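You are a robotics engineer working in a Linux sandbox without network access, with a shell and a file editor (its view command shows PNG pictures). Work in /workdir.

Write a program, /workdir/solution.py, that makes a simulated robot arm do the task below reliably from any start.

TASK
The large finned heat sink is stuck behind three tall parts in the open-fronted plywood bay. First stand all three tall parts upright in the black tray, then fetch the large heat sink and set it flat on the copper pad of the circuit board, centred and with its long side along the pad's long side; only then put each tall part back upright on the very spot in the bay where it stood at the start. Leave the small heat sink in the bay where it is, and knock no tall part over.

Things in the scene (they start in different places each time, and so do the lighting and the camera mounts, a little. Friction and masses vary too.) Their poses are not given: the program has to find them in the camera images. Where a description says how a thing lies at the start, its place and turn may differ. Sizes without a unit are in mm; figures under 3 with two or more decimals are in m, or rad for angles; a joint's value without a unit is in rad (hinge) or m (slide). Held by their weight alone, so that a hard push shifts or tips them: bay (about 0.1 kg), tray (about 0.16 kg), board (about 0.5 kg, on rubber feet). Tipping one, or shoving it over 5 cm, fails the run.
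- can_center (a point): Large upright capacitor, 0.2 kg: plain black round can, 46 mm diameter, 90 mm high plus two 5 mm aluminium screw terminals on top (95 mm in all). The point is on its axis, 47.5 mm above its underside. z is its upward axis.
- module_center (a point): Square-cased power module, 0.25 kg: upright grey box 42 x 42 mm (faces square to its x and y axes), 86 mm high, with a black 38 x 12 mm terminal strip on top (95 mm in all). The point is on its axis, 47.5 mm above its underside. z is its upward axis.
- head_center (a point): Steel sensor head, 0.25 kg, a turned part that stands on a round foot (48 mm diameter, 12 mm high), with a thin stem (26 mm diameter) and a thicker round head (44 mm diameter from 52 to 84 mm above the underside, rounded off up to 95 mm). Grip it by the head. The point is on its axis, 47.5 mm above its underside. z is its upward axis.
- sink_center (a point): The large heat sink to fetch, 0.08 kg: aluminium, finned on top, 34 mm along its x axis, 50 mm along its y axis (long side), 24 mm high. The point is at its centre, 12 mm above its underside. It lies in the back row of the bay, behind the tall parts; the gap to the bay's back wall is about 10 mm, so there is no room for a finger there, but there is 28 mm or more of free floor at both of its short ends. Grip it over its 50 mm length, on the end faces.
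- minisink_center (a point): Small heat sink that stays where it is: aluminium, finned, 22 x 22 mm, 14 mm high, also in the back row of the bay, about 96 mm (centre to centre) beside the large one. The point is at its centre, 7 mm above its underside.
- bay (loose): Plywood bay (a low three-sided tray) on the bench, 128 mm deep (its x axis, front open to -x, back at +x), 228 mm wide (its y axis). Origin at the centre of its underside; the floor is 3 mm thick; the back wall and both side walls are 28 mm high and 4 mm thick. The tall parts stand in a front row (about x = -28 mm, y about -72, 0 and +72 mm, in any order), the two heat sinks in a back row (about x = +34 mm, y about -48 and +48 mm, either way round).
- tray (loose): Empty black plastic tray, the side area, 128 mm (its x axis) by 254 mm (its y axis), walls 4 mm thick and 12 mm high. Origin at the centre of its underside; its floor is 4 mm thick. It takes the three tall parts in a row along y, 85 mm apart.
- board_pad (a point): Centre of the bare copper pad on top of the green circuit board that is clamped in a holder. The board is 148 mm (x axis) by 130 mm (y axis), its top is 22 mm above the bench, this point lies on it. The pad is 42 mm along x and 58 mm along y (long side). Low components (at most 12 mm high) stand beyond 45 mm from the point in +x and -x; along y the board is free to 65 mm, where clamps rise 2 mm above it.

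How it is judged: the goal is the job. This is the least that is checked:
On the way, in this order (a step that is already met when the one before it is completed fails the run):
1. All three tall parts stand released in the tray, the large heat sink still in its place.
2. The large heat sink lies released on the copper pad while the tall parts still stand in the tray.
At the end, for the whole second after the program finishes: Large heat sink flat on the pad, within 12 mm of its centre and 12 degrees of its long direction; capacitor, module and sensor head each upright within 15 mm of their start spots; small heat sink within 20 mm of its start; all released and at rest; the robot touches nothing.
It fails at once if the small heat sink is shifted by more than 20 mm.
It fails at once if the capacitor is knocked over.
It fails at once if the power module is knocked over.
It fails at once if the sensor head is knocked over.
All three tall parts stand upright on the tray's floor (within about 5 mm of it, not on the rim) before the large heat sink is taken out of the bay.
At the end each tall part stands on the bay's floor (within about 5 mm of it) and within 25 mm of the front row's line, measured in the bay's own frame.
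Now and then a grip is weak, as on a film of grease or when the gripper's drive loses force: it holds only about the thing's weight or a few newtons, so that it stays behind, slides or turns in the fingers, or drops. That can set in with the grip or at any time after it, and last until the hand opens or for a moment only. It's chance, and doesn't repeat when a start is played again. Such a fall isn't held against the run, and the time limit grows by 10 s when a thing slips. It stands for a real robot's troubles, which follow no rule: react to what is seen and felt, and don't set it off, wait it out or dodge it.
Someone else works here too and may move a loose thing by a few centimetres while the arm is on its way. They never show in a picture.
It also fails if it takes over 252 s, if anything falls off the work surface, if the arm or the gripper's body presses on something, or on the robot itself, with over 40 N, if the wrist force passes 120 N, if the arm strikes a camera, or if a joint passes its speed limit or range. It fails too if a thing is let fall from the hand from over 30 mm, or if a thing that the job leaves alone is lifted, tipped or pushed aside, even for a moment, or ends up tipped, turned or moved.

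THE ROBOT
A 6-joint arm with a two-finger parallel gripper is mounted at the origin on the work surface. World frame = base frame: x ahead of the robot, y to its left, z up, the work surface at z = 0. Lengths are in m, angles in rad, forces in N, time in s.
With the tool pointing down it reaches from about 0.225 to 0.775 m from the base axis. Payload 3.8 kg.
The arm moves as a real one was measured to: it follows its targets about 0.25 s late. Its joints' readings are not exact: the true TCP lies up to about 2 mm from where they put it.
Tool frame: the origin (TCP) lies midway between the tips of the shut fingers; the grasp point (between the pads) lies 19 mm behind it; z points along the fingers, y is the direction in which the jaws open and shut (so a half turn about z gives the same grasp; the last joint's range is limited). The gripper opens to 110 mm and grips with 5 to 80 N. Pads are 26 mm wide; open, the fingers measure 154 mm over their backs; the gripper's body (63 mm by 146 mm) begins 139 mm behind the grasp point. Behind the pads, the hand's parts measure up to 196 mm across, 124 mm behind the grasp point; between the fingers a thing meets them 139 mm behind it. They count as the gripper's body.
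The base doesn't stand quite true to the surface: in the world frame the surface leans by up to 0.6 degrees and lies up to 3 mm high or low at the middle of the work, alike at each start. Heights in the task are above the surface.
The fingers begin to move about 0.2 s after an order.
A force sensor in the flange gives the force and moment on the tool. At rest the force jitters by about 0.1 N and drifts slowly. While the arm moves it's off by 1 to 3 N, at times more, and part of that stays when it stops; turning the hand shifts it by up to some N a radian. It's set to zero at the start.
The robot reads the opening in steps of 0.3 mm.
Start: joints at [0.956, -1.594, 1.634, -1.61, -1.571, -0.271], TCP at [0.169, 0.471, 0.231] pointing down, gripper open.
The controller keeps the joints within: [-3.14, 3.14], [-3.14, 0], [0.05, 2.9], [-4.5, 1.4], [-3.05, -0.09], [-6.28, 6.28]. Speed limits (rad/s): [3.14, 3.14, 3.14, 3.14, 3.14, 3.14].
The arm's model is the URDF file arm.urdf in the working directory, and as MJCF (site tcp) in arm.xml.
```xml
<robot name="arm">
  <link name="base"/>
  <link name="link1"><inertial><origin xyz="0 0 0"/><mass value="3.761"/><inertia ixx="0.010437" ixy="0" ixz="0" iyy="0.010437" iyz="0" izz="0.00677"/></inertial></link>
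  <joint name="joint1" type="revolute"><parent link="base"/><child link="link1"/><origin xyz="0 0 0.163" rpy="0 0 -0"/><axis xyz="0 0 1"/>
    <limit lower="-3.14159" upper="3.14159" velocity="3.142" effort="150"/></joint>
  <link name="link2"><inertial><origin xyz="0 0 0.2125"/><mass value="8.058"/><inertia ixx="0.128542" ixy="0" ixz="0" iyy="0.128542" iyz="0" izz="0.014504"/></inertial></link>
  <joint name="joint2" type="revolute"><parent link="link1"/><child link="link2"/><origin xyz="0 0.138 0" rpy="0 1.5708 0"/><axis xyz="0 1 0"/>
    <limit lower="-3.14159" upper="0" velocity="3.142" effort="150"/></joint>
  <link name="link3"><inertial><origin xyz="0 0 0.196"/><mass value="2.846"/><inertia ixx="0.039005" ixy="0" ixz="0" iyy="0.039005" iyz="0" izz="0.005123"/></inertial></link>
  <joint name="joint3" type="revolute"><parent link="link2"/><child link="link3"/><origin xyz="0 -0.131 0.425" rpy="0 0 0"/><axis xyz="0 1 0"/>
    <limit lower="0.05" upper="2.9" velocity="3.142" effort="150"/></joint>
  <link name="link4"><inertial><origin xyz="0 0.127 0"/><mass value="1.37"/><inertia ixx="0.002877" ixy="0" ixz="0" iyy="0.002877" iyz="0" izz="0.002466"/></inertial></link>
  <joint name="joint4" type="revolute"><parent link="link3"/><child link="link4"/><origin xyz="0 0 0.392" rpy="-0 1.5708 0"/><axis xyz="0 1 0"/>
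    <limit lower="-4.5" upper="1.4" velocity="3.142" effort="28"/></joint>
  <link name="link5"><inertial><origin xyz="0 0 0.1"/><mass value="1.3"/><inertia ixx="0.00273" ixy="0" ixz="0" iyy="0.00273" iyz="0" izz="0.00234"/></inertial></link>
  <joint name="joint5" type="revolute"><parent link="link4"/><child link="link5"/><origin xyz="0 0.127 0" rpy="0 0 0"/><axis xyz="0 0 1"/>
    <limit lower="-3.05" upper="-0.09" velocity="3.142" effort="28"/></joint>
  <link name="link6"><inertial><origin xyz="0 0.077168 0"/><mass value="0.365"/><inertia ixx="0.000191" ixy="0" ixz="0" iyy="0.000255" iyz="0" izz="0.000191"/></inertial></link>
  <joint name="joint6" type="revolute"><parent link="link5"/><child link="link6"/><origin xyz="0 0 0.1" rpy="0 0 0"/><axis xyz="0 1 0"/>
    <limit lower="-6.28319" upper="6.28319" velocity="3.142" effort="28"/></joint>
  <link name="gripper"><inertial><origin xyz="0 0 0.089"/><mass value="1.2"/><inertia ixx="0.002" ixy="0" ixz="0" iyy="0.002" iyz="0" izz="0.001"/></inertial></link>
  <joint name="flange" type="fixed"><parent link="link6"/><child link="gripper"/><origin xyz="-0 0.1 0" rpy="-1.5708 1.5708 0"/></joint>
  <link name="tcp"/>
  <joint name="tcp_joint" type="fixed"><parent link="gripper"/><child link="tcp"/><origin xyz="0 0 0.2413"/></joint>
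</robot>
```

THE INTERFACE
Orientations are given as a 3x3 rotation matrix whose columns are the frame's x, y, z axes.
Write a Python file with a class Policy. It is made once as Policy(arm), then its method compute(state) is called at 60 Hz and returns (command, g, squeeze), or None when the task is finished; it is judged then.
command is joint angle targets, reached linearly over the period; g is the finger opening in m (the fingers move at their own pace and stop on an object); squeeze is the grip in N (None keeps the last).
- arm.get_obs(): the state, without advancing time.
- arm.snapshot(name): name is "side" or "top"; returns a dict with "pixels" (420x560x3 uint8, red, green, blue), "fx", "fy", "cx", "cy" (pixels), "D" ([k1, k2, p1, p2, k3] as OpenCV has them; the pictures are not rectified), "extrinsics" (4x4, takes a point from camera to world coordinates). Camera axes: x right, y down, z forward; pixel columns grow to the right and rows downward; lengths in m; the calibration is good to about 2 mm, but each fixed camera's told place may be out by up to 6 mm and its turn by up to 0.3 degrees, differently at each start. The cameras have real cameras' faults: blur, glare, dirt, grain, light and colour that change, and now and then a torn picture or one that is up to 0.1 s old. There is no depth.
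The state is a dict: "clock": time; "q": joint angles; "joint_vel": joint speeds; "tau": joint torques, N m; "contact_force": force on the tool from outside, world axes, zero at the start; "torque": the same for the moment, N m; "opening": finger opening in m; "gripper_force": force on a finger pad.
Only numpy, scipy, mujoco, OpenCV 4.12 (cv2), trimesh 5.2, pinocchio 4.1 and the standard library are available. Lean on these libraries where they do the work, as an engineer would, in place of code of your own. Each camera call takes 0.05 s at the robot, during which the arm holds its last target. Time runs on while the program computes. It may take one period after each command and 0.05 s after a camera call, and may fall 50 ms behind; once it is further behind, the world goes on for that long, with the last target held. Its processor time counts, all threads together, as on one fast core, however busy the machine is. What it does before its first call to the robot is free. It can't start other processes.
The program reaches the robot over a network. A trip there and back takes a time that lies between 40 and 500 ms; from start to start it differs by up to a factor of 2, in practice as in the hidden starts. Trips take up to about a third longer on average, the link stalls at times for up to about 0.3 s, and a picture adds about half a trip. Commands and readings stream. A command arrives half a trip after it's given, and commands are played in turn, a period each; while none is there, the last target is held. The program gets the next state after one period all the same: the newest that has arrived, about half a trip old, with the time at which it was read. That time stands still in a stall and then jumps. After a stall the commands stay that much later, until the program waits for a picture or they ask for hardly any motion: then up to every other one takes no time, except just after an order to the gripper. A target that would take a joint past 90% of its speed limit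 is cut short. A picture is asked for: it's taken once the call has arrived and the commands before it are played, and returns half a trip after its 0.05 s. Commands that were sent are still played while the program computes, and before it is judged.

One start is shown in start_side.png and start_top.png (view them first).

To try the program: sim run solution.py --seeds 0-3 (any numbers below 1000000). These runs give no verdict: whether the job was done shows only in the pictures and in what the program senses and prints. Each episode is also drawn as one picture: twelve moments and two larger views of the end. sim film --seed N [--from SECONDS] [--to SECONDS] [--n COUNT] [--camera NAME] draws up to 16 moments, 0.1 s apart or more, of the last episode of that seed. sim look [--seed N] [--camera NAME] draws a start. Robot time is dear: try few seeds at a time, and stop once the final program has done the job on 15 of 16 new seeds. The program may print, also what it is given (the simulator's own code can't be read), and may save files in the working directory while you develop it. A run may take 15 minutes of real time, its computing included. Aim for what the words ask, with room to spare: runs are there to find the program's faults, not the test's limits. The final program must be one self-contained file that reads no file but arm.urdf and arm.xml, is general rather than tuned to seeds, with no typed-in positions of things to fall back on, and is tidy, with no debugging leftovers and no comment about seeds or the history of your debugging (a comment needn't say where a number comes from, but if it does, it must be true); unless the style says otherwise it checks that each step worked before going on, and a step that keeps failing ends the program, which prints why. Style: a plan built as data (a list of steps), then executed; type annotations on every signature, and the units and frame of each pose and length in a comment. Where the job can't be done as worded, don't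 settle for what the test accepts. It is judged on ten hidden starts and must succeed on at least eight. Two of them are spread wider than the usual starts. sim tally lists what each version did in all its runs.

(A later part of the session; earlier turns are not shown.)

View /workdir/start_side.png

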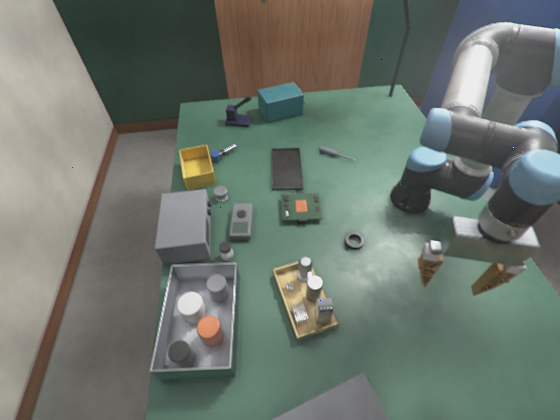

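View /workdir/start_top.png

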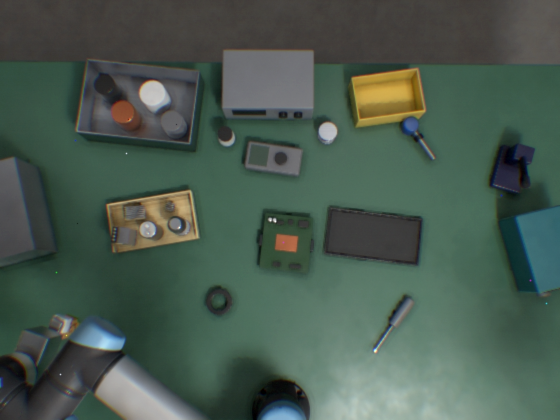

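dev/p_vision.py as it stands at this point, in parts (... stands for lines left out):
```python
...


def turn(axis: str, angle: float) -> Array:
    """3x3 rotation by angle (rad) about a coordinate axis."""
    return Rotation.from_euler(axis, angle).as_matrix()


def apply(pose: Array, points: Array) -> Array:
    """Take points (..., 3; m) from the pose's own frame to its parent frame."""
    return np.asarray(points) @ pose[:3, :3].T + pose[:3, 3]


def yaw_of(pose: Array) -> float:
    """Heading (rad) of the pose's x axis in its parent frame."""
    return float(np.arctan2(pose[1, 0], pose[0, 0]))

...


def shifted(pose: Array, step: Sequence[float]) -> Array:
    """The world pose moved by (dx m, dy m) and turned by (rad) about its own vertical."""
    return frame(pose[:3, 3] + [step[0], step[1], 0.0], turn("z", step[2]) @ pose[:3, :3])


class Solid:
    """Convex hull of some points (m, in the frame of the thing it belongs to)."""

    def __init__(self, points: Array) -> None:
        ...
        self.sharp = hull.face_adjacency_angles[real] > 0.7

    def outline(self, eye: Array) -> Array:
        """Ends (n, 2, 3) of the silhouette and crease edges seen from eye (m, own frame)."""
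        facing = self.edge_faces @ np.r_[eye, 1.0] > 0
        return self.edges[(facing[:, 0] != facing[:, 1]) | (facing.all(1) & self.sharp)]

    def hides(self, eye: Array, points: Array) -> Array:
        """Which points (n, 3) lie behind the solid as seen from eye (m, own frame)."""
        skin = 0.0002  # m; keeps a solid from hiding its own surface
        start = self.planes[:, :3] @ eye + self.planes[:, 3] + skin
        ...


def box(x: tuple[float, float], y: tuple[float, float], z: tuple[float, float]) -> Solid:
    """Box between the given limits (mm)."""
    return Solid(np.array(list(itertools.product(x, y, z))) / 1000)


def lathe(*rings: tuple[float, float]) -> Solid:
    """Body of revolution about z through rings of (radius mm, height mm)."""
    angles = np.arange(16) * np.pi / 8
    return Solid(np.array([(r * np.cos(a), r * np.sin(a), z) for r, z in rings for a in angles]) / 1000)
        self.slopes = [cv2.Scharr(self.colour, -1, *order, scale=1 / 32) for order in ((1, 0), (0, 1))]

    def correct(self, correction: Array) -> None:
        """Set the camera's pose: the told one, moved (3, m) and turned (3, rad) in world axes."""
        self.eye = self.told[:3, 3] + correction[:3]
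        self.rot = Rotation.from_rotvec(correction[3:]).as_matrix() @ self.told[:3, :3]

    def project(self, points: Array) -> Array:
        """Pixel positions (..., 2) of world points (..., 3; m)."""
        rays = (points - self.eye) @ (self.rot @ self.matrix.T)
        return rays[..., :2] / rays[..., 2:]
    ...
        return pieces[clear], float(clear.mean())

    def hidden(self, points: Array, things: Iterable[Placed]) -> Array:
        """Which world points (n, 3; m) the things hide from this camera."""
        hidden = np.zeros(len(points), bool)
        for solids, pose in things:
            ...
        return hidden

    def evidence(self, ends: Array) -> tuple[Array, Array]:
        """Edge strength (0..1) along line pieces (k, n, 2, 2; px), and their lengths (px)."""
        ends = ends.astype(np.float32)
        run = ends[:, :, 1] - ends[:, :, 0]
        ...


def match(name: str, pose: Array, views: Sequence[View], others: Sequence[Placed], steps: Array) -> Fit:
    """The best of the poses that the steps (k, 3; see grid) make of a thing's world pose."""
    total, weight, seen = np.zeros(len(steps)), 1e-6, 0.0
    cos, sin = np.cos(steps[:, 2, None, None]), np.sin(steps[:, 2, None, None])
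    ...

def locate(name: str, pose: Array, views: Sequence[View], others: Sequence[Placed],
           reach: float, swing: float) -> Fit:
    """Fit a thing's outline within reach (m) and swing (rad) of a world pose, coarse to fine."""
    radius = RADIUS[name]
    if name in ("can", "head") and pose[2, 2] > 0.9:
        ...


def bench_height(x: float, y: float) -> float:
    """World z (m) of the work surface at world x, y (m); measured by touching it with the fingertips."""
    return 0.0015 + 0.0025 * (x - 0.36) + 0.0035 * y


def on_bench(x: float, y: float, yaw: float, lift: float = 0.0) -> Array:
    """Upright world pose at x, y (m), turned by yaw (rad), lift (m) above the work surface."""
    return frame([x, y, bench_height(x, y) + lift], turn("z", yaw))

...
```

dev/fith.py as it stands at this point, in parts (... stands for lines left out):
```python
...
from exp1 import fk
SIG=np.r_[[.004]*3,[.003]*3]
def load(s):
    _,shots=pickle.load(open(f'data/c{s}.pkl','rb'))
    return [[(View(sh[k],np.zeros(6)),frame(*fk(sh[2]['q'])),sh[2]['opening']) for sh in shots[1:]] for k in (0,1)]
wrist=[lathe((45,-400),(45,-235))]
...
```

```bash
cd /workdir; cat > solution.py <<'E'
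"""Fetch the large heat sink from behind three tall parts, seat it on the board, put the parts back.

The cameras are first calibrated against the robot's own hand. Things are found by laying their
outlines on the colour edges of both pictures. The job is a list of Steps; each is looked at before
the hand goes down, watched through the fingers and the wrist force, and checked afterwards.

Units are m, rad, N and s unless a comment says otherwise. A pose is a 4x4 matrix; "world" is the
robot's base frame, and a tool pose is the world pose of the TCP.
"""
from __future__ import annotations

import itertools
from collections.abc import Callable, Generator, Iterable, Sequence
from dataclasses import dataclass
from typing import Any

import cv2
import mujoco
import numpy as np
import trimesh
from scipy.optimize import least_squares
from scipy.spatial.transform import Rotation, Slerp

Array = np.ndarray
Action = Generator[None, None, Any]  # runs over control periods; each yield sends one command
cv2.setNumThreads(1)

RATE = 60.0                # Hz
REACH = (0.225, 0.775)     # m from the base axis, tool pointing down
TALL = ("can", "module", "head")
STATIONS = ("bay", "tray", "board")
FLOOR = {"bay": 0.003, "tray": 0.004, "board": 0.022}                              # m above the bench
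HALF = {"bay": (0.064, 0.114), "tray": (0.064, 0.127), "board": (0.074, 0.065)}    # m, own x and y
WIDTH = {"can": 0.046, "module": 0.042, "head": 0.044, "sink": 0.050}              # m between the pads
RADIUS = {"can": 0.023, "module": 0.03, "head": 0.024, "sink": 0.03, "minisink": 0.016,
          "bay": 0.13, "tray": 0.14, "board": 0.08}                                # m about its own z
TIP_HEIGHT = {"can": 0.044, "module": 0.044, "head": 0.044, "sink": 0.005}         # m, TCP above its underside
TRAVEL_Z = 0.130           # m, world: fingertips above the tall parts
CARRY_Z = 0.078            # m, world: underside of a carried thing, above all but the tall parts
LANE = 0.11                # m in front of a row: a carried thing passes the tall parts there
LOOKOUT_X = 0.28           # m, world: with the TCP here the arm hides no station from the top camera
SQUEEZE = 22.0             # N
ATTEMPTS = 5               # per step


class Failure(Exception):
    """The job cannot go on."""


class Setback(Exception):
    """This attempt at a step went wrong; the hand is empty again and the step may be repeated."""


# ------------------------------------------------------------------ geometry

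def frame(origin: Sequence[float], rot: Array | None = None) -> Array:
    """Pose from an origin (m) and a 3x3 rotation."""
    pose = np.eye(4)
    pose[:3, 3] = origin
    if rot is not None:
        pose[:3, :3] = rot
    return pose


def turn(axis: str, angle: float) -> Array:
    """3x3 rotation by angle (rad) about a coordinate axis."""
    return Rotation.from_euler(axis, angle).as_matrix()


def apply(pose: Array, points: Array) -> Array:
    """Take points (..., 3; m) from the pose's own frame to its parent frame."""
    return np.asarray(points) @ pose[:3, :3].T + pose[:3, 3]


def yaw_of(pose: Array) -> float:
    """Heading (rad) of the pose's x axis in its parent frame."""
    return float(np.arctan2(pose[1, 0], pose[0, 0]))


def nearest(angle: float, to: float, period: float) -> float:
    """The angle (rad), give or take whole periods, that is nearest to another."""
    return to + (angle - to + period / 2) % period - period / 2


def apart(a: Array, b: Array) -> float:
    """Horizontal distance (m) between two world poses."""
    return float(np.linalg.norm(a[:2, 3] - b[:2, 3]))


def shifted(pose: Array, step: Sequence[float]) -> Array:
    """The world pose moved by (dx m, dy m) and turned by (rad) about its own vertical."""
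    return frame(pose[:3, 3] + [step[0], step[1], 0.0], turn("z", step[2]) @ pose[:3, :3])


def at_height(pose: Array, z: float) -> Array:
    """The world pose moved vertically to world z (m)."""
    return frame([pose[0, 3], pose[1, 3], z], pose[:3, :3])


def bench_height(x: float, y: float) -> float:
    """World z (m) of the work surface at world x, y (m); measured by touching it with the fingertips."""
    return 0.0015 + 0.0025 * (x - 0.36) + 0.0035 * y


def on_bench(x: float, y: float, yaw: float, lift: float = 0.0) -> Array:
    """Upright world pose at x, y (m), turned by yaw (rad), lift (m) above the work surface."""
    return frame([x, y, bench_height(x, y) + lift], turn("z", yaw))


def pointing_down(position: Sequence[float], jaw: float) -> Array:
    """Tool pose at a world position (m) whose jaws move along the world heading jaw (rad)."""
    heading = nearest(jaw, 0.75 * np.pi, np.pi)  # the half turn that suits the last joint
    return frame(position, turn("z", heading + np.pi / 2) @ turn("x", np.pi))


class Solid:
    """Convex hull of some points (m, in the frame of the thing it belongs to)."""

    def __init__(self, points: Array) -> None:
        hull = trimesh.convex.convex_hull(points)
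        planes = np.c_[hull.face_normals, -(hull.face_normals * hull.triangles_center).sum(1)]
        real = hull.face_adjacency_angles > 0.02
        self.planes = planes[np.unique(planes.round(4) + 0.0, axis=0, return_index=True)[1]]
        self.edges = np.array(hull.vertices[hull.face_adjacency_edges[real]])
        self.edge_faces = planes[hull.face_adjacency[real]]
        self.sharp = hull.face_adjacency_angles[real] > 0.7

    def outline(self, eye: Array) -> Array:
        """Ends (n, 2, 3) of the silhouette and crease edges seen from eye (m, own frame)."""
        facing = self.edge_faces @ np.r_[eye, 1.0] > 0
        return self.edges[(facing[:, 0] != facing[:, 1]) | (facing.all(1) & self.sharp)]

    def hides(self, eye: Array, points: Array) -> Array:
        """Which points (n, 3) lie behind the solid as seen from eye (m, own frame)."""
        skin = 0.0002  # m; keeps a solid from hiding its own surface
        start = self.planes[:, :3] @ eye + self.planes[:, 3] + skin
        rate = (points - eye) @ self.planes[:, :3].T + 1e-12
        cross = -start / rate
        enter = np.where(rate < 0, cross, 0.0).max(1)
        leave = np.where(rate > 0, cross, 1.0).min(1)
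        return enter < np.minimum(leave, 1.0)


Placed = tuple[Sequence[Solid], Array]  # solids, and the world pose of their frame


def box(x: tuple[float, float], y: tuple[float, float], z: tuple[float, float]) -> Solid:
    """Box between the given limits (mm)."""
    return Solid(np.array(list(itertools.product(x, y, z))) / 1000)


def lathe(*rings: tuple[float, float]) -> Solid:
    """Body of revolution about z through rings of (radius mm, height mm)."""
    angles = np.arange(16) * np.pi / 8
    return Solid(np.array([(r * np.cos(a), r * np.sin(a), z) for r, z in rings for a in angles]) / 1000)


# In mm. Each thing's own frame has its origin at the centre of its underside (the board's: on the
# bench under the pad), z up. The bay's walls are drawn thin, since only their outer edges show well.
SHAPES: dict[str, list[Solid]] = {
    "can": [lathe((23.3, 0), (23.3, 90))],
    "module": [box((-21, 21), (-21, 21), (0, 86)), box((-19, 19), (6, 18), (86, 95))],
    "head": [lathe((24, 0), (24, 12)), lathe((13, 12), (13, 52)), lathe((22, 52), (22, 84), (15, 95))],
    "sink": [box((-17, 17), (-25, 25), (0, 24))],
    "minisink": [box((-11, 11), (-11, 11), (0, 14))],
    "bay": [box((-64, 64), (-114, 114), (0, 3)), box((63, 64), (-114, 114), (0, 28)),
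            box((-64, 64), (113, 114), (0, 28)), box((-64, 64), (-114, -113), (0, 28))],
    "tray": [box((-64, 64), (-127, 127), (0, 12))],
    "board": [box((-74, 74), (-65, 65), (21, 21.9)), box((-21, 21), (-29, 29), (21.9, 22.1))],
}
# In mm, each in its link's frame: envelopes, used to tell what the arm hides.
LINKS: dict[str, list[Solid]] = {
    "link2": [box((-60, 60), (-70, 70), (-60, 485))],
    "link3": [box((-50, 50), (-55, 55), (-60, 435))],
    "link4": [box((-45, 45), (-60, 127), (-45, 45))],
    "link5": [box((-45, 45), (-45, 45), (-60, 100))],
    "link6": [box((-45, 45), (-60, 106), (-45, 45))],
}


def hand_shape(opening: float) -> list[Solid]:
    """Gripper body, fingers and finger mounts as they look, in the tool frame, at an opening (m)."""
    gap = opening * 500  # mm from the tool axis to each pad
    profile = [(13, 0, 2), (13, 3, 2), (14, 29, -54), (15, 0, -118), (15, 45, -118)]  # mm
    solids = [box((-25, 25), (-73, 73), (-230, -158))]
    for side in (-1, 1):
        solids.append(Solid(np.array([(flip * x, side * (gap + y), z)
                                      for x, y, z in profile for flip in (-1, 1)]) / 1000))
        solids.append(box((-15, 15), (side * (gap + 10), side * (gap + 43)), (-144, -118)))
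    return solids


# ------------------------------------------------------------------ pictures

class View:
    """One camera's picture: its colour gradients, its pose, and where the robot was at the time."""

    def __init__(self, camera: str, shot: dict[str, Any], robot: list[Placed], correction: Array) -> None:
        self.camera = camera
        self.robot = robot  # the hand first, then the links
        self.trust = 1.0 if camera == "top" else 0.6
        self.matrix = np.array([[shot["fx"], 0, shot["cx"]], [0, shot["fy"], shot["cy"]], [0, 0, 1]])
        self.told = np.array(shot["extrinsics"])
        self.correct(correction)
        pixels = cv2.undistort(shot["pixels"], self.matrix, shot["D"]) if np.any(shot["D"]) else shot["pixels"]
        red, green, blue = cv2.split(np.log(pixels.astype(np.float32) + 0.3 * float(pixels.mean()) + 1))
        self.colour = cv2.merge([cv2.GaussianBlur((red + 2 * green + blue) / 4, (0, 0), 0.6),     # brightness
                                 cv2.GaussianBlur(2 * (red - green), (0, 0), 1.0),                # redness
                                 cv2.GaussianBlur(0.75 * (red + green - 2 * blue), (0, 0), 1.0)])  # yellowness
        self.slopes = [cv2.Scharr(self.colour, -1, *order, scale=1 / 32) for order in ((1, 0), (0, 1))]

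    def correct(self, correction: Array) -> None:
        """Set the camera's pose: the told one, moved (3, m) and turned (3, rad) in world axes."""
        self.eye = self.told[:3, 3] + correction[:3]
        self.rot = Rotation.from_rotvec(correction[3:]).as_matrix() @ self.told[:3, :3]

    def project(self, points: Array) -> Array:
        """Pixel positions (..., 2) of world points (..., 3; m)."""
        rays = (points - self.eye).reshape(-1, 3) @ (self.rot @ self.matrix.T)
        return (rays[:, :2] / rays[:, 2:]).reshape(*points.shape[:-1], 2)

    def hidden(self, points: Array, things: Iterable[Placed]) -> Array:
        """Which world points (n, 3; m) the things hide from this camera."""
        hidden = np.zeros(len(points), bool)
        for solids, pose in things:
            back = np.linalg.inv(pose)
            eye, local = apply(back, self.eye), apply(back, points)
            for solid in solids:
                hidden |= solid.hides(eye, local)
        return hidden

    def outline(self, thing: Placed, others: Iterable[Placed]) -> tuple[Array, float]:
        """A thing's visible edge pieces (n, 2, 3; m, world), and the share that others leave in view."""
        solids, pose = thing
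        eye = apply(np.linalg.inv(pose), self.eye)
        edges = np.concatenate([solid.outline(eye) for solid in solids])
        counts = (np.linalg.norm(edges[:, 1] - edges[:, 0], axis=1) / 0.016).astype(int) + 1
        shares = np.array([(i / n, (i + 1) / n) for n in counts for i in range(n)])[..., None]
        edges = np.repeat(edges, counts, axis=0)
        pieces = apply(pose, edges[:, :1] + shares * (edges[:, 1:] - edges[:, :1]))
        pieces = pieces[~self.hidden(pieces.mean(1), [thing])]
        clear = ~self.hidden(pieces.mean(1), others)
        return pieces[clear], float(clear.mean())

    def evidence(self, ends: Array) -> tuple[Array, Array]:
        """Edge strength (0..1) along line pieces (k, n, 2, 2; px), and their lengths (px)."""
        ends = ends.astype(np.float32)
        run = ends[:, :, 1] - ends[:, :, 0]
        length = np.hypot(run[..., 0], run[..., 1]) + 1e-6
        spots = [ends[:, :, 0] + np.float32(share) * run for share in (1 / 6, 1 / 2, 5 / 6)]
        du, dv = (sum(cv2.remap(slope, spot, None, cv2.INTER_LINEAR) for spot in spots) for slope in self.slopes)
        across = du * run[..., 1:] - dv * run[..., :1]
        strength = np.sqrt(np.einsum("knc,knc->kn", across, across)) / (3 * length)
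        return strength / (strength + 0.1), length


def calibrate(sightings: list[tuple[View, Array]]) -> Array:
    """Correction (see View.correct) of one camera's pose that lays known world edge pieces
    (n, 2, 3; m) on the edges in its pictures."""
    spread = np.array([0.004] * 3 + [0.003] * 3)  # m and rad: how far off the told pose tends to be
    slides = np.stack(np.meshgrid(*[np.arange(-7.0, 7.1, 0.5)] * 2), -1).reshape(-1, 1, 1, 2)  # px
    total = 0.0
    for view, pieces in sightings:
        view.correct(np.zeros(6))
        total = total + np.prod(view.evidence(view.project(pieces) + slides), axis=0).sum(1)
    guesses = [view.project(pieces) + slides[np.argmax(total), 0] for view, pieces in sightings]
    scaled = np.zeros(6)
    for reach in (2.0, 1.5, 1.25):
        offsets = np.arange(-reach, reach + 0.01, 0.125)  # px across each piece
        matches = []
        for (view, _), ends in zip(sightings, guesses):
            run = ends[:, 1] - ends[:, 0]
            normal = run[:, ::-1] * [1, -1] / (np.linalg.norm(run, axis=1, keepdims=True) + 1e-9)
            strength, length = view.evidence(ends + offsets[:, None, None, None] * normal[:, None])
            peak = strength.argmax(0)
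            weight = strength.max(0) * np.sqrt(length[0] / 4) * (peak > 0) * (peak < len(offsets) - 1)
            matches.append((ends.mean(1) + offsets[peak, None] * normal, normal, weight))

        def misses(trial: Array) -> Array:
            rows = []
            for (view, pieces), (spot, normal, weight) in zip(sightings, matches):
                view.correct(trial * spread)
                miss = ((view.project(pieces.mean(1)) - spot) * normal).sum(1)  # px
                rows.append(weight * miss / (1 + (miss / 0.6) ** 2) ** 0.25)
            return np.concatenate([*rows, trial])

        scaled = least_squares(misses, scaled, max_nfev=20).x
        for view, _ in sightings:
            view.correct(scaled * spread)
        guesses = [view.project(pieces) for view, pieces in sightings]
    return scaled * spread


# ------------------------------------------------------------------ finding things

@dataclass
class Fit:
    """How well a thing's outline lies on the pictures."""
    pose: Array    # world pose of the thing's frame
    score: float   # mean edge strength along its visible outline, 0..1
    usual: float   # the median score of the poses tried: what chance gives
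    seen: float    # share of its outline that the top camera has in view


def grid(reach: float, step: float, swing: float = 0.0, swing_step: float = 1.0) -> Array:
    """All (dx m, dy m, turn rad) within reach (m) and swing (rad) of zero, nearest first."""
    line = np.arange(-round(reach / step), round(reach / step) + 1) * step
    turns = np.arange(-round(swing / swing_step), round(swing / swing_step) + 1) * swing_step
    steps = np.stack(np.meshgrid(line, line, turns), -1).reshape(-1, 3)
    return steps[np.argsort(np.abs(steps).sum(1))]


def match(name: str, pose: Array, views: Sequence[View], others: Sequence[Placed], steps: Array) -> Fit:
    """The best of the poses that the steps (k, 3; see grid) make of a thing's world pose."""
    total, weight, seen = np.zeros(len(steps)), 1e-6, 0.0
    cos, sin = np.cos(steps[:, 2, None, None]), np.sin(steps[:, 2, None, None])
    for view in views:
        pieces, share = view.outline((SHAPES[name], pose), [*view.robot, *others])
        if not len(pieces):
            continue
        x, y, z = np.moveaxis(pieces - pose[:3, 3], -1, 0)
        moved = np.stack(np.broadcast_arrays(cos * x - sin * y + steps[:, 0, None, None],
                                             sin * x + cos * y + steps[:, 1, None, None], z), -1)
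        strength, length = view.evidence(view.project(moved + pose[:3, 3]))
        trust = length.mean(0) * view.trust
        total, weight = total + strength @ trust, weight + trust.sum()
        if view.camera == "top":
            seen = share
    best = int(np.argmax(total))
    return Fit(shifted(pose, steps[best]), float(total[best] / weight), float(np.median(total) / weight), seen)


def locate(name: str, pose: Array, views: Sequence[View], others: Sequence[Placed],
           reach: float, swing: float) -> Fit:
    """Fit a thing's outline within reach (m) and swing (rad) of a world pose, coarse to fine."""
    radius = RADIUS[name]
    if name in ("can", "head") and pose[2, 2] > 0.9:
        swing = 0.0
    coarse = 0.003 if reach < 0.02 else 0.004  # m
    first = match(name, pose, views, others, grid(reach, coarse, swing, coarse / radius))
    fit = first
    for span, step in ((0.003, 0.0015), (0.001, 0.0005)):
        fit = match(name, fit.pose, views, others, grid(span, step, min(swing, span / radius), step / radius))
    return Fit(fit.pose, fit.score, first.usual, fit.seen)


def rectangles(view: View, mix: Sequence[float], half: tuple[float, float], lift: float) -> list[Array]:
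    """World poses, best first, of rectangles (half sizes in m), lift (m) above the work surface, that
    stand out on all four sides in a mix of the view's colour channels."""
    cell = 0.004  # m
    x, y = np.meshgrid(np.arange(0.14, 0.86, cell), np.arange(-0.72, 0.72, cell), indexing="ij")
    spots = view.project(np.stack([x, y, np.full_like(x, lift)], -1)).astype(np.float32)
    plan = cv2.remap(view.colour @ np.float32(mix), spots, None, cv2.INTER_LINEAR,
                     borderMode=cv2.BORDER_REPLICATE)
    u, v = np.meshgrid(*[np.arange(-42, 43) * cell] * 2, indexing="ij")
    yaws, contrasts = np.radians(np.arange(-42, 43, 6)), []
    for yaw in yaws:
        a, b = u * np.cos(yaw) + v * np.sin(yaw), v * np.cos(yaw) - u * np.sin(yaw)
        sides = []
        for out, along in ((a - half[0], abs(b) - half[1]), (-a - half[0], abs(b) - half[1]),
                           (b - half[1], abs(a) - half[0]), (-b - half[1], abs(a) - half[0])):
            inner, outer = ((along < 0) & (side * out > 0) & (side * out < 0.014) for side in (-1, 1))
            sides.append(cv2.filter2D(plan, -1, np.float32(inner / inner.sum() - outer / outer.sum())))
        contrasts.append(np.min(sides, 0) + np.mean(sides, 0))
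    best, turned = np.max(contrasts, 0), np.argmax(contrasts, 0)
    best[(np.hypot(x, y) < REACH[0]) | (np.hypot(x, y) > REACH[1] - 0.03)] = -np.inf
    poses = []
    for _ in range(4):
        at = np.unravel_index(np.argmax(best), best.shape)
        poses.append(on_bench(x[at], y[at], yaws[turned[at]]))
        best[np.hypot(x - x[at], y - y[at]) < 0.12] = -np.inf
    return poses


class Scene:
    """What is known of the things: their world poses, kept up to date from pictures."""

    def __init__(self) -> None:
        self.poses: dict[str, Array] = {}

    def others(self, *left_out: str) -> list[Placed]:
        return [(SHAPES[name], pose) for name, pose in self.poses.items() if name not in left_out]

    def within(self, station: str, pose: Array) -> Array:
        """A world pose expressed in the station's frame."""
        return np.linalg.inv(self.poses[station]) @ pose

    def station_under(self, pose: Array) -> str | None:
        """The station that a world pose lies over, if any."""
        return next((station for station in STATIONS
                     if np.all(np.abs(self.within(station, pose)[:2, 3]) < HALF[station])), None)

    def floor_under(self, pose: Array) -> float:
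        """World z (m) of the surface under a world pose."""
        return bench_height(*pose[:2, 3]) + FLOOR.get(self.station_under(pose), 0.0)

    def find_stations(self, top: View) -> None:
        """Find the wooden bay, the copper pad and the black tray anywhere within reach."""
        for name, mix, half, lift in (("bay", (0, 1, 1), HALF["bay"], 0.02),
                                      ("board", (0, 1, 0.3), (0.021, 0.029), FLOOR["board"]),
                                      ("tray", (-0.5, 1, 0), HALF["tray"], 0.01)):
            free = [pose for pose in rectangles(top, mix, half, lift)
                    if all(apart(pose, taken) > 0.12 for taken in self.poses.values())]
            if not free:
                raise Failure(f"the {name} was not found")
            self.poses[name] = locate(name, free[0], [top], [], 0.009, 0.09).pose

    def find_contents(self, views: Sequence[View]) -> None:
        """Tell which thing stands at each place of the bay's two rows, and exactly where."""
        bay, floor = self.poses["bay"], FLOOR["bay"]
        row = [bay @ frame([-0.028, y, floor]) for y in (-0.072, 0.0, 0.072)]
        fits = {}
        for name, i in itertools.product(TALL, range(3)):
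            others = self.others() + [(SHAPES["can"], row[j]) for j in range(3) if j != i]
            fits[name, i] = max((locate(name, shifted(row[i], (0, 0, flip)), views, others, 0.012, 0.5)
                                 for flip in ((0, np.pi) if name == "module" else (0,))),
                                key=lambda fit: fit.score)
        order = max(itertools.permutations(TALL),
                    key=lambda names: sum(fits[name, i].score for i, name in enumerate(names)))
        self.poses.update({name: fits[name, i].pose for i, name in enumerate(order)})

        back = [bay @ frame([0.034, y, floor]) for y in (-0.048, 0.048)]
        sinks = [locate("sink", spot, views, self.others(), 0.012, 0.15) for spot in back]
        large = int(sinks[1].score > sinks[0].score)
        self.poses["sink"] = sinks[large].pose
        self.poses["minisink"] = locate("minisink", back[1 - large], views, self.others(), 0.012, 0.8).pose

    def follow(self, name: str, views: Sequence[View]) -> Fit:
        """Where the thing is now, given that it may have been moved by a few centimetres."""
        pose, others, radius = self.poses[name], self.others(name), RADIUS[name]
        here = locate(name, pose, views, others, 0.003, 0.003 / radius)
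        around = match(name, pose, views, others, grid(0.044, 0.004))
        here.usual = around.usual
        if apart(around.pose, pose) > 0.005 or apart(here.pose, pose) > 0.004 or not self.distinct(here):
            moved = locate(name, pose, views, others, 0.048, 0.2 if name in STATIONS else 0.5)
            if moved.score > here.score + 0.02:
                return moved
        return here

    @staticmethod
    def distinct(fit: Fit) -> bool:
        """Whether a fit stands out from chance."""
        return fit.score > 1.3 * fit.usual

    def update(self, name: str, pose: Array) -> None:
        """Record a thing's new world pose; a station that was moved takes its contents along."""
        if name in STATIONS and apart(pose, self.poses[name]) > 0.005:
            carry = pose @ np.linalg.inv(self.poses[name])
            for other in [other for other in self.poses if other not in STATIONS]:
                if self.station_under(self.poses[other]) == name:
                    self.poses[other] = carry @ self.poses[other]
        self.poses[name] = pose


# ------------------------------------------------------------------ the robot

class Robot:
    """The arm and hand: kinematics, the command being sent, and motions as Actions."""

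    def __init__(self, arm: Any) -> None:
        self.arm = arm
        self.model = mujoco.MjModel.from_xml_path("arm.xml")
        self.data = mujoco.MjData(self.model)
        self.corrections = {"top": np.zeros(6), "side": np.zeros(6)}
        self.state: dict[str, Any] = {}
        self.q = np.zeros(6)   # rad, joint targets
        self.opening = 0.11    # m, finger target

    def forward(self, q: Array) -> Array:
        """Tool pose at joint angles q (rad)."""
        self.data.qpos[:] = q
        mujoco.mj_kinematics(self.model, self.data)
        return frame(self.data.site_xpos[0], self.data.site_xmat[0].reshape(3, 3))

    def inverse(self, tool: Array, q: Array) -> Array:
        """Joint angles (rad) near q that give the tool pose."""
        jacobian = np.zeros((6, 6))
        for _ in range(30):
            now = self.forward(q)
            miss = np.r_[tool[:3, 3] - now[:3, 3], cv2.Rodrigues(tool[:3, :3] @ now[:3, :3].T)[0][:, 0]]
            if np.abs(miss).max() < 2e-5:
                break
            mujoco.mj_comPos(self.model, self.data)
            mujoco.mj_jacSite(self.model, self.data, jacobian[:3], jacobian[3:], 0)
            q = q + np.linalg.solve(jacobian.T @ jacobian + 1e-5 * np.eye(6), jacobian.T @ miss)
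        low, high = self.model.jnt_range.T
        if np.abs(miss).max() > 1e-3 or np.any(q < low) or np.any(q > high):
            raise Failure(f"the arm cannot reach {tool[:3, 3].round(3)}")
        return q

    @property
    def target(self) -> Array:
        """The commanded tool pose."""
        return self.forward(self.q)

    @property
    def tool(self) -> Array:
        """The tool pose as last read."""
        return self.forward(self.state["q"])

    def wait(self, until: Callable[[], bool], timeout: float) -> Action:
        """Hold still until a condition is met or the timeout (s) is over; returns which."""
        for _ in range(round(timeout * RATE)):
            if until():
                return True
            yield
        return until()

    def pause(self, duration: float) -> Action:
        """Hold still for a duration (s)."""
        yield from self.wait(lambda: False, duration)

    def settle(self, within: float = 0.001, stop: Callable[[], bool] = lambda: False) -> Action:
        """Wait until the TCP is within a distance (m) of its target; returns False if stop() came first."""
        goal = self.target[:3, 3]
        yield from self.wait(lambda: stop() or np.linalg.norm(self.tool[:3, 3] - goal) < within, 2.0)
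        return not stop()

    def move(self, tools: Sequence[Array], speed: float, ramp: float = 0.5,
             stop: Callable[[], bool] = lambda: False) -> Action:
        """Go through tool poses at a speed (m/s), with starts, corners and the end smoothed over
        ramp (s). Returns False if stop() broke it off."""
        spin = 1.1  # rad/s
        tools = np.array([self.target, *tools])
        rotations = Rotation.from_matrix(tools[:, :3, :3])
        legs = np.maximum(np.linalg.norm(np.diff(tools[:, :3, 3], axis=0), axis=1) / speed,
                          (rotations[1:] * rotations[:-1].inv()).magnitude() / spin)
        knots = np.r_[0.0, np.cumsum(legs + 1e-4)]  # s
        window = np.hanning(round(ramp * RATE) + 2)[1:-1]
        clock = np.clip(np.arange(1 - len(window), knots[-1] * RATE + len(window) + 1) / RATE, 0, knots[-1])
        raw = [np.interp(clock, knots, axis) for axis in tools[:, :3, 3].T] + [clock]
        *path, clock = [np.convolve(series, window / window.sum(), "valid") for series in raw]
        turns = Slerp(knots, rotations)(np.clip(clock, 0, knots[-1])).as_matrix()
        for position, rot in zip(np.transpose(path), turns):
            if stop():
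                return False
            self.q = self.inverse(frame(position, rot), self.q)
            yield
        return True

    def feeler(self, force: float) -> Callable[[], bool]:
        """A test for whether something pushes the tool up by a force (N) more than it does now."""
        idle = self.state["contact_force"][2]
        return lambda: self.state["contact_force"][2] - idle > force

    def lower(self, z: float, speed: float, touched: Callable[[], bool], ramp: float = 0.4) -> Action:
        """Go straight down to world z (m) at a speed (m/s). If touched() on the way, take the
        pressure off and return True."""
        goal = at_height(self.target, z)
        if (yield from self.move([goal], speed, ramp, touched)) and (yield from self.settle(0.001, touched)):
            return False
        yield from self.move([at_height(goal, self.tool[2, 3] + 0.0003)], 0.2, 0.05)
        return True

    def fingers(self, opening: float, speed: float) -> Action:
        """Run the finger target to an opening (m) at a speed (m/s)."""
        periods = int(abs(opening - self.opening) / speed * RATE) + 2
        for self.opening in np.linspace(self.opening, opening, periods)[1:]:
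            yield

    def view(self, camera: str, shots: int = 1) -> View:
        """Take a picture (the median of several, if asked) with the arm where it is."""
        taken = [self.arm.snapshot(camera) for _ in range(shots)]
        shot = dict(taken[0], pixels=np.median([one["pixels"] for one in taken], axis=0).astype(np.uint8))
        self.state = self.arm.get_obs()
        robot = [(hand_shape(self.state["opening"]), self.tool)]
        robot += [(solids, frame(self.data.body(link).xpos, self.data.body(link).xmat.reshape(3, 3)))
                  for link, solids in LINKS.items()]
        return View(camera, shot, robot, self.corrections[camera])


# ------------------------------------------------------------------ the job

@dataclass(frozen=True)
class Step:
    """Bring a thing to a spot of a station."""
    thing: str
    station: str
    spot: Array        # pose of the thing's underside in the station's frame
    tolerance: float   # m, horizontal: how near the spot it has to be seen afterwards


def make_plan(scene: Scene) -> list[Step]:
    """The whole job, from where the things stand at the start."""
    homes = {name: scene.within("bay", scene.poses[name]) for name in TALL}
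    row = sorted(TALL, key=lambda name: -homes[name][1, 3])  # the side camera's nearest first
    slots = [frame([0.0, y, FLOOR["tray"]]) for y in (-0.083, 0.0, 0.083)]
    return [*(Step(name, "tray", slot, 0.012) for name, slot in zip(row, slots)),
            Step("sink", "board", frame([0.0, 0.0, FLOOR["board"]]), 0.006),
            *(Step(name, "bay", homes[name], 0.008) for name in reversed(row))]


class Policy:
    """Runs the job, one command per call."""

    def __init__(self, arm: Any) -> None:
        self.robot = Robot(arm)
        self.scene = Scene()
        self.held: str | None = None
        self.in_hand = np.eye(4)   # pose of the held thing in the tool frame
        self.grip_width = 0.0      # m, the opening at which it was gripped
        self.job = self.run()

    def compute(self, state: dict[str, Any]) -> tuple[Array, float, float] | None:
        self.robot.state = state
        try:
            next(self.job)
        except StopIteration:
            return None
        except Failure as failure:
            self.report(f"stopped: {failure}")
            return None
        return self.robot.q, float(self.robot.opening), SQUEEZE

    def report(self, text: str) -> None:
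        print(f"[{self.robot.state['clock']:5.1f} s] {text}")

    def run(self) -> Action:
        self.robot.q = np.array(self.robot.state["q"])
        yield from self.get_bearings()
        plan = make_plan(self.scene)
        yield from self.survey(self.scene.poses[plan[0].thing])
        for step, following in zip(plan, [*plan[1:], plan[-1]]):
            yield from self.execute(step, following)
        yield from self.robot.settle()
        self.report("done")

    def execute(self, step: Step, following: Step) -> Action:
        """Carry out one step, and repeat it until the pictures show that it has worked."""
        for _ in range(ATTEMPTS):
            try:
                yield from self.pick(step.thing)
                yield from self.place(step)
                yield from self.survey(self.scene.poses[following.thing])
            except Setback as setback:
                self.report(f"{step.thing}: {setback}")
                yield from self.survey(self.scene.poses[step.thing])
            miss = apart(self.scene.poses[step.thing], self.goal(step))
            if self.achieved(step):
                self.report(f"{step.thing} is on the {step.station}, seen {miss * 1000:.1f} mm from its spot")
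                return
        raise Failure(f"the {step.thing} could not be brought to the {step.station} in {ATTEMPTS} attempts")

    def goal(self, step: Step) -> Array:
        """World pose of the step's spot."""
        pose = self.scene.poses[step.station] @ step.spot
        return at_height(pose, self.scene.floor_under(pose))

    def achieved(self, step: Step) -> bool:
        pose, goal = self.scene.poses[step.thing], self.goal(step)
        askew = abs(nearest(yaw_of(pose) - yaw_of(goal), 0.0, np.pi)) if step.thing == "sink" else 0.0
        return pose[2, 2] > 0.9 and apart(pose, goal) < step.tolerance and askew < np.radians(7)

    # -------------------------------------------------------------- looking

    def get_bearings(self) -> Action:
        """Calibrate the cameras on the hand, shown to them at three places, and find the things."""
        robot, scene = self.robot, self.scene
        top, side = robot.view("top", 3), robot.view("side")
        robot.opening = 0.07
        sightings: dict[str, list[tuple[View, Array]]] = {"top": [], "side": []}
        for bearing in (0.5, 0.0, -0.5):  # rad about the base axis
            outward = turn("z", bearing)
            tilted = outward @ turn("y", -0.9) @ pointing_down((0, 0, 0), np.pi / 2)[:3, :3]
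            yield from robot.move([frame(outward @ [0.6, 0.0, 0.16], tilted)], 0.4)
            yield from robot.settle(0.002)
            for camera, seen in sightings.items():
                view = robot.view(camera)
                seen.append((view, view.outline(view.robot[0], view.robot[1:])[0]))
        robot.corrections["top"] = calibrate(sightings["top"])
        top.correct(robot.corrections["top"])
        scene.find_stations(top)
        # The stations, as the top camera places them, tie the side camera to it at bench height.
        edges = [side.outline(station, side.robot)[0] for station in scene.others()]
        robot.corrections["side"] = calibrate([*sightings["side"], (side, np.concatenate(edges))])
        side.correct(robot.corrections["side"])
        scene.find_contents([top, side])

    def look(self, *cameras: str) -> list[View]:
        """Take pictures, noting where the held thing hangs in them."""
        views = [self.robot.view(camera) for camera in cameras]
        if self.held:
            self.scene.poses[self.held] = self.robot.tool @ self.in_hand
        return views

    def survey(self, towards: Array) -> Action:
        """Draw the arm back, on the way towards a world pose, and bring all poses up to date."""
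        robot, scene = self.robot, self.scene
        height = max(TRAVEL_Z + 0.02, robot.target[2, 3])
        lookout = pointing_down((LOOKOUT_X, np.clip(towards[1, 3], -0.3, 0.3), height), np.pi)
        if self.held:
            lookout[:3, :3] = robot.target[:3, :3]
        yield from robot.move([lookout], 0.25 if self.held else 0.45)
        names = [name for name in (*STATIONS, *TALL, "sink") if name != self.held]
        for _ in range(3):
            views, doubtful = self.look("top", "side"), []
            for name in names:
                fit = scene.follow(name, views)
                self.dbg(name, fit)
                if not scene.distinct(fit) or apart(fit.pose, scene.poses[name]) > 0.005:
                    doubtful.append(name)
                if scene.distinct(fit):
                    scene.update(name, fit.pose)
            if not doubtful:
                return
            names = [name for name in names if name in doubtful or name not in STATIONS]
        raise Failure(f"lost sight of: {', '.join(doubtful)}")

    def dbg(self, name, fit): pass

    def undisturbed(self, names: Iterable[str | None], *cameras: str) -> bool:
        """Whether the things are still where they were, judged from under the arm."""
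        views = self.look(*cameras)
        for name in filter(None, names):
            fit = self.scene.follow(name, views)
            self.dbg(name, fit)
            if self.scene.distinct(fit) and apart(fit.pose, self.scene.poses[name]) > 0.007:
                self.report(f"the {name} seems to have been moved")
                return False
        return True

    # -------------------------------------------------------------- handling

    def grasp_for(self, name: str, pose: Array) -> Array:
        """Tool pose that grips an upright thing at a world pose. Tall parts are gripped across their row."""
        station = self.scene.station_under(pose)
        jaw = yaw_of(self.scene.poses[station]) if station else 0.0
        if name == "module":
            jaw = nearest(yaw_of(pose), jaw, np.pi / 2)
        elif name == "sink":
            jaw = yaw_of(pose) + np.pi / 2
        return pointing_down(pose[:3, 3] + [0, 0, TIP_HEIGHT[name]], jaw)

    def clearance(self, name: str) -> float:
        """Gap (m) to leave between each open finger and the thing."""
        if name != "sink":
            return 0.016
        finger = 0.020  # m, its thickness up to the height of the bay's wall
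        if self.scene.station_under(self.scene.poses[name]) != "bay":
            return 0.010
        to_wall = 0.110 - abs(self.scene.within("bay", self.scene.poses[name])[1, 3]) - WIDTH[name] / 2
        return float(np.clip((to_wall - finger) / 2, 0.005, 0.008))

    def pick(self, name: str) -> Action:
        """Grip the thing and lift it to carrying height."""
        robot, scene = self.robot, self.scene
        grasp = self.grasp_for(name, scene.poses[name])
        robot.opening = WIDTH[name] + 2 * self.clearance(name)
        yield from robot.move([at_height(grasp, TRAVEL_Z)], 0.35)
        if not self.undisturbed([scene.station_under(grasp), name], "side"):
            raise Setback("looking again before gripping it")
        yield from robot.settle()
        touched = robot.feeler(6.0)
        blocked = yield from robot.lower(0.108, 0.06, touched)
        if not blocked:
            blocked = yield from robot.lower(grasp[2, 3], 0.05, touched)
        if blocked:
            yield from robot.move([at_height(grasp, TRAVEL_Z)], 0.12)
            raise Setback("the fingers met something on the way down")

        yield from robot.fingers(WIDTH[name] - 0.012, 0.06)
        gripped = yield from robot.wait(lambda: robot.state["gripper_force"] > 0.5 * SQUEEZE, 1.5)
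        yield from robot.pause(0.2)
        self.grip_width = robot.state["opening"]
        if abs(self.grip_width - WIDTH[name]) > 0.004:
            yield from self.let_go(name)
            raise Setback(f"the fingers shut to {self.grip_width * 1000:.0f} mm")
        self.held, self.in_hand = name, np.linalg.inv(grasp) @ scene.poses[name]
        yield from robot.move([at_height(grasp, CARRY_Z + TIP_HEIGHT[name])], 0.1, 0.6)
        yield from robot.settle(0.01)
        yield from self.check_grip()

    def slipped(self) -> bool:
        """Whether the fingers have shut further than the held thing allows."""
        return self.robot.state["opening"] < self.grip_width - 0.005

    def check_grip(self) -> Action:
        """If the held thing is gone, free the hand and break off the attempt."""
        if self.slipped():
            name = self.held
            pose = self.robot.tool @ self.in_hand
            self.scene.poses[name] = at_height(pose, self.scene.floor_under(pose))
            yield from self.let_go(name)
            raise Setback("it slipped out of the fingers")

    def let_go(self, name: str) -> Action:
        """Open the fingers and rise clear of the tall parts."""
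        robot = self.robot
        self.held = None
        wide = WIDTH[name] + 2 * self.clearance(name)
        yield from robot.fingers(wide, 0.1)
        if not (yield from robot.wait(lambda: robot.state["opening"] > wide - 0.006, 2.5)):
            raise Failure("the fingers do not open")
        yield from robot.move([at_height(robot.target, max(TRAVEL_Z, robot.target[2, 3]))], 0.16, 0.4)

    def route(self, start: Array, end: Array) -> list[Array]:
        """Tool poses that take the held thing from start to end, round the standing tall parts
        if there is a way in front of them, otherwise over them."""
        standing = np.array([self.scene.poses[name][:2, 3] for name in TALL if name != self.held])

        def ahead(tool: Array) -> Array:
            station = self.scene.station_under(tool)
            heading = yaw_of(self.scene.poses[station]) if station else 0.0
            return shifted(tool, (-LANE * np.cos(heading), -LANE * np.sin(heading), 0.0))

        def room(tools: list[Array]) -> float:
            spots = np.concatenate([np.linspace(a[:2, 3], b[:2, 3], 60) for a, b in itertools.pairwise(tools)])
            return float(np.linalg.norm(spots[:, None] - standing, axis=-1).min())

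        out, back = ahead(start), ahead(end)
        front = min(out[0, 3], back[0, 3])
        corners = [shifted(tool, (front - tool[0, 3], 0.0, 0.0)) for tool in (out, back)]
        for lead, lane, tail in (([], [start, end], []), ([start], [out, end], []), ([], [start, back], [end]),
                                 ([start], [out, back], [end]), ([start], [out, *corners, back], [end])):
            way = [*lead, *lane, *tail]
            if room(lane) > 0.09 and room(way) > 0.058:
                return way[1:]
        over = start[2, 3] + 0.06
        return [at_height(start, over), at_height(end, over)]

    def place(self, step: Step) -> Action:
        """Carry the held thing to the step's spot, set it down by feel and let go."""
        robot, scene, name = self.robot, self.scene, step.thing
        for _ in range(ATTEMPTS):
            release = self.grasp_for(name, self.goal(step))
            *way, hover = self.route(robot.target, at_height(release, CARRY_Z + TIP_HEIGHT[name]))
            in_place = True
            if way and apart(way[-1], hover) < LANE + 0.01:
                yield from robot.move(way, 0.25, 0.7, self.slipped)
                yield from self.check_grip()
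                in_place, way = self.undisturbed([step.station], "top"), []
            if in_place:
                yield from robot.move([*way, hover], 0.25 if apart(robot.target, hover) > 0.15 else 0.13, 0.7,
                                      self.slipped)
                yield from self.check_grip()
                if self.undisturbed([step.station], "side", "top"):
                    break
            yield from robot.move([at_height(robot.target, TRAVEL_Z + TIP_HEIGHT[name])], 0.1)
            yield from self.survey(release)
        else:
            raise Failure(f"the {step.station} does not stay in place")

        yield from robot.settle()
        yield from self.check_grip()
        touched = robot.feeler(4.0)
        shifted_in_hand = robot.state["opening"] < self.grip_width - 0.001
        landed = yield from robot.lower(release[2, 3] + 0.004, 0.008 if shifted_in_hand else 0.05, touched)
        yield from self.check_grip()
        if not landed:
            landed = yield from robot.lower(release[2, 3] - 0.004, 0.006, robot.feeler(2.0), 0.1)
        self.report(f"landed {landed} {(robot.target[2, 3] - release[2, 3]) * 1000:.1f}")
        scene.poses[name] = release @ self.in_hand
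        yield from self.let_go(name)
E
cat > dev/hook.py <<'E'

import pickle as _pk, os as _os, time as _tm
_P=Policy
class Policy(_P):
    def __init__(s,arm):
        s.log=[]; s.shots=[]; s.msgs=[]; outer=s
        class A:
            def get_obs(_): return arm.get_obs()
            def snapshot(_,n):
                sh=arm.snapshot(n); outer.shots.append((n,sh,arm.get_obs(),{k:v.copy() for k,v in outer.scene.poses.items()},dict(outer.robot.corrections))); return sh
        super().__init__(A())
        f=s.scene.follow
        def follow(name,views):
            t=_tm.process_time(); r=f(name,views)
            s.msgs.append('%.1f %s %s sc %.2f us %.2f r %.2f seen %.2f d %s cpu %.2f'%(s.robot.state['clock'],name,[v.camera for v in views],r.score,r.usual,r.score/max(r.usual,1e-3),r.seen,((r.pose-s.scene.poses[name])[:2,3]*1e3).round(1),_tm.process_time()-t)); return r
        s.scene.follow=follow
        s.id='%d_%d'%(_tm.time(),_os.getpid()); print('ID',s.id); s.n=0
    def dump(s): _pk.dump((s.log,s.shots,s.msgs),open('/workdir/data/run_%s.pkl'%s.id,'wb'))
    def compute(s,st):
        try: r=super().compute(st)
        except Exception: s.dump(); raise
        s.log.append((st,s.robot.q.copy(),s.robot.opening,s.held))
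        if r is None: s.dump()
        return r
E
cat > dev/go.sh <<'E'
cd /workdir; cat solution.py dev/hook.py > dev/dbg.py; sim run dev/dbg.py --seeds $1 > dev/last.log 2>&1; cat dev/last.log
python - <<'X'
import re,os
for s,f in re.findall(r'seed (\d+): (?:(?!\nseed \d+: ).)*?ID (\S+)',open('dev/last.log').read(),re.S):
    if os.path.exists(f'data/run_{f}.pkl'): os.rename(f'data/run_{f}.pkl',f'data/r{s}.pkl')
X
E
cat > dev/t2.py <<'E'
import sys,time,pickle; sys.path.insert(0,'.')
from solution import *
R=Robot(None)
def mk(cam,sh,o,c=np.zeros(6)):
    class A:
        def snapshot(s,n): return sh
        def get_obs(s): return o
    R.arm=A(); R.corrections[cam]=c; v=R.view(cam); v.pixels=cv2.undistort(sh['pixels'],v.matrix,sh['D']); return v
if __name__=='__main__':
  for s in range(2,10):
    _,shots=pickle.load(open(f'data/c{s}.pkl','rb')); t=time.time()
    S={c:[(v:=mk(c,sh[k],sh[2]),v.outline(v.robot[0],v.robot[1:])[0]) for sh in shots[1:]] for k,c in enumerate(('top','side'))}
    ct=calibrate(S['top']); top=mk('top',shots[0][0],shots[0][2],ct); side=mk('side',shots[0][1],shots[0][2])
    sc=Scene(); sc.find_stations(top)
    c0=calibrate(S['side']); side.correct(c0)
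    dd=[((locate(n,sc.poses[n],[side],[],.009,.03).pose-sc.poses[n])[:2,3]*1e3).round(1).tolist() for n in STATIONS]
    cs=calibrate(S['side']+[(side,np.concatenate([side.outline(x,side.robot)[0] for x in sc.others()]))]); sc.find_contents([top,side])
    print(s,(ct*1e3).round(1),(cs*1e3).round(1),dd,round(time.time()-t,1))
    for V in ([top,side],[top],[side]):
        t=time.time(); F={n:sc.follow(n,V) for n in sc.poses}
        print('   ',' '.join('%s %.2f %.0f'%(n,f.score/f.usual,apart(f.pose,sc.poses[n])*1e3) for n,f in F.items()),round(time.time()-t,2))
E
OMP_NUM_THREADS=1 python dev/t2.py
```

```text
2 [-2.1 -1.3  0.6  0.2  2.5  0.1] [-5.4 -3.6 -1.  -3.8  3.6 -0.6] [[3.5, -0.5], [2.0, 8.5], [1.0, 6.0]] 1.8
    bay 2.52 1 board 1.88 1 tray 2.86 1 head 1.76 0 can 1.88 0 module 1.93 0 sink 1.92 0 minisink 2.14 0 0.25
    bay 2.35 0 board 1.92 0 tray 2.80 0 head 1.65 1 can 1.77 1 module 1.79 0 sink 1.89 0 minisink 2.05 0 0.13
    bay 3.02 4 board 1.85 5 tray 3.38 7 head 2.11 2 can 2.25 1 module 2.38 1 sink 2.05 3 minisink 2.51 1 1.02
3 [1.1 1.4 0.2 1.4 0.5 0.5] [ 1.7 -1.9 -2.2 -0.1  1.7 -2.5] [[4.5, 2.5], [1.5, 6.5], [0.0, 3.0]] 1.7
    bay 2.40 1 board 2.63 0 tray 4.69 1 can 1.89 1 head 1.62 0 module 1.47 0 sink 1.73 0 minisink 1.69 0 0.27
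    bay 2.52 0 board 2.57 0 tray 5.35 0 can 1.92 1 head 1.63 0 module 1.39 1 sink 1.79 0 minisink 1.84 0 0.14
    bay 2.20 2 board 2.56 2 tray 3.96 5 can 2.05 4 head 1.65 6 module 1.89 5 sink 1.66 5 minisink 1.43 7 0.41
4 [ 2.2 -0.1  8.  -0.5 -2.3  3.3] [-0.5  2.9  3.2 -0.6  3.5  3.7] [[3.0, -3.0], [-1.0, 3.5], [1.5, 4.0]] 1.5
    bay 2.54 1 board 1.99 1 tray 4.03 1 can 1.74 0 head 1.72 0 module 1.83 0 sink 1.69 0 minisink 1.86 0 0.22
    bay 2.77 1 board 2.43 0 tray 5.60 0 can 1.72 5 head 1.80 2 module 2.20 1 sink 1.82 1 minisink 2.03 1 0.12
    bay 2.26 3 board 1.50 5 tray 2.08 3 can 1.98 3 head 1.75 3 module 1.54 9 sink 1.92 5 minisink 1.73 4 0.38
5 [ 1.4 -0.6  4.9 -0.2 -0.8  2.2] [ 0.3 -1.7 -3.  -2.5 -0.5 -2.1] [[0.0, 6.0], [-1.0, 7.0], [3.0, 6.5]] 1.6
    bay 2.95 1 board 2.48 1 tray 5.04 2 head 1.90 0 can 1.99 0 module 1.93 0 sink 2.06 0 minisink 1.94 0 0.21
    bay 3.09 0 board 2.75 0 tray 4.89 0 head 1.93 0 can 2.05 1 module 1.83 0 sink 2.31 1 minisink 2.25 0 0.11
    bay 2.64 4 board 1.88 4 tray 5.52 4 head 1.74 1 can 2.00 2 module 2.26 3 sink 1.66 2 minisink 1.46 2 0.32
6 [ 1.1  0.9  2.6  1.1 -1.4 -1.8] [ 0.4 -3.6 -1.9 -1.3  1.1  1.2] [[6.5, 4.5], [1.0, 5.5], [-2.5, 7.5]] 1.5
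    bay 2.52 5 board 1.89 2 tray 3.80 1 module 1.90 0 head 1.93 0 can 1.94 0 sink 2.00 0 minisink 2.00 0 1.22
    bay 2.50 0 board 2.01 1 tray 3.27 0 module 1.92 1 head 2.05 0 can 1.89 1 sink 2.20 0 minisink 2.10 1 0.11
    bay 2.57 6 board 1.70 6 tray 5.61 3 module 1.91 1 head 1.77 2 can 2.12 2 sink 1.66 47 minisink 1.90 3 0.74
7 [ 2.3  1.1  0.2  0.5 -0.3 -2.7] [-0.8 -2.2 -2.4 -0.8 -0.3 -2.1] [[4.0, 9.0], [0.5, 5.5], [-2.0, 2.0]] 1.4
    bay 2.43 0 board 2.77 0 tray 4.03 1 module 1.81 0 head 1.85 0 can 1.85 0 sink 1.90 0 minisink 1.86 0 0.23
    bay 2.62 0 board 2.78 0 tray 4.23 0 module 1.82 0 head 1.93 0 can 1.80 1 sink 2.15 1 minisink 1.98 1 0.11
    bay 2.02 8 board 2.73 2 tray 3.41 4 module 1.74 1 head 1.56 4 can 2.08 1 sink 1.50 4 minisink 1.78 4 0.71
8 [-0.1  1.6  3.9  0.8 -0.5  2.2] [ 1.4  4.8 -2.3  1.4  1.1  2.4] [[5.5, -1.5], [-0.5, 1.0], [2.0, 7.0]] 1.5
    bay 2.40 5 board 2.25 0 tray 4.60 1 can 1.86 0 module 1.67 0 head 1.85 0 sink 1.95 0 minisink 2.01 0 1.34
    bay 2.43 0 board 2.43 0 tray 4.93 0 can 1.77 2 module 1.63 1 head 1.80 1 sink 2.01 0 minisink 2.04 1 0.13
    bay 2.49 4 board 1.79 6 tray 3.52 2 can 2.40 2 module 1.75 2 head 2.08 3 sink 1.95 2 minisink 2.10 3 0.69
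9 [-2.6 -1.4  2.6 -0.7  2.5  1. ] [ 0.6 -1.5  3.9 -3.7  0.4 -2.8] [[1.0, 3.5], [2.0, 8.0], [-0.5, 0.0]] 1.7
    bay 2.41 1 board 2.31 0 tray 2.68 1 module 1.70 0 head 1.86 0 can 1.92 0 sink 1.76 0 minisink 1.67 1 0.27
    bay 2.26 0 board 2.11 0 tray 2.64 0 module 1.66 1 head 1.98 1 can 1.78 1 sink 1.83 0 minisink 1.76 1 0.13
    bay 2.60 4 board 2.79 1 tray 3.12 7 module 1.71 1 head 1.55 2 can 2.22 1 sink 1.67 6 minisink 1.74 5 0.95
```

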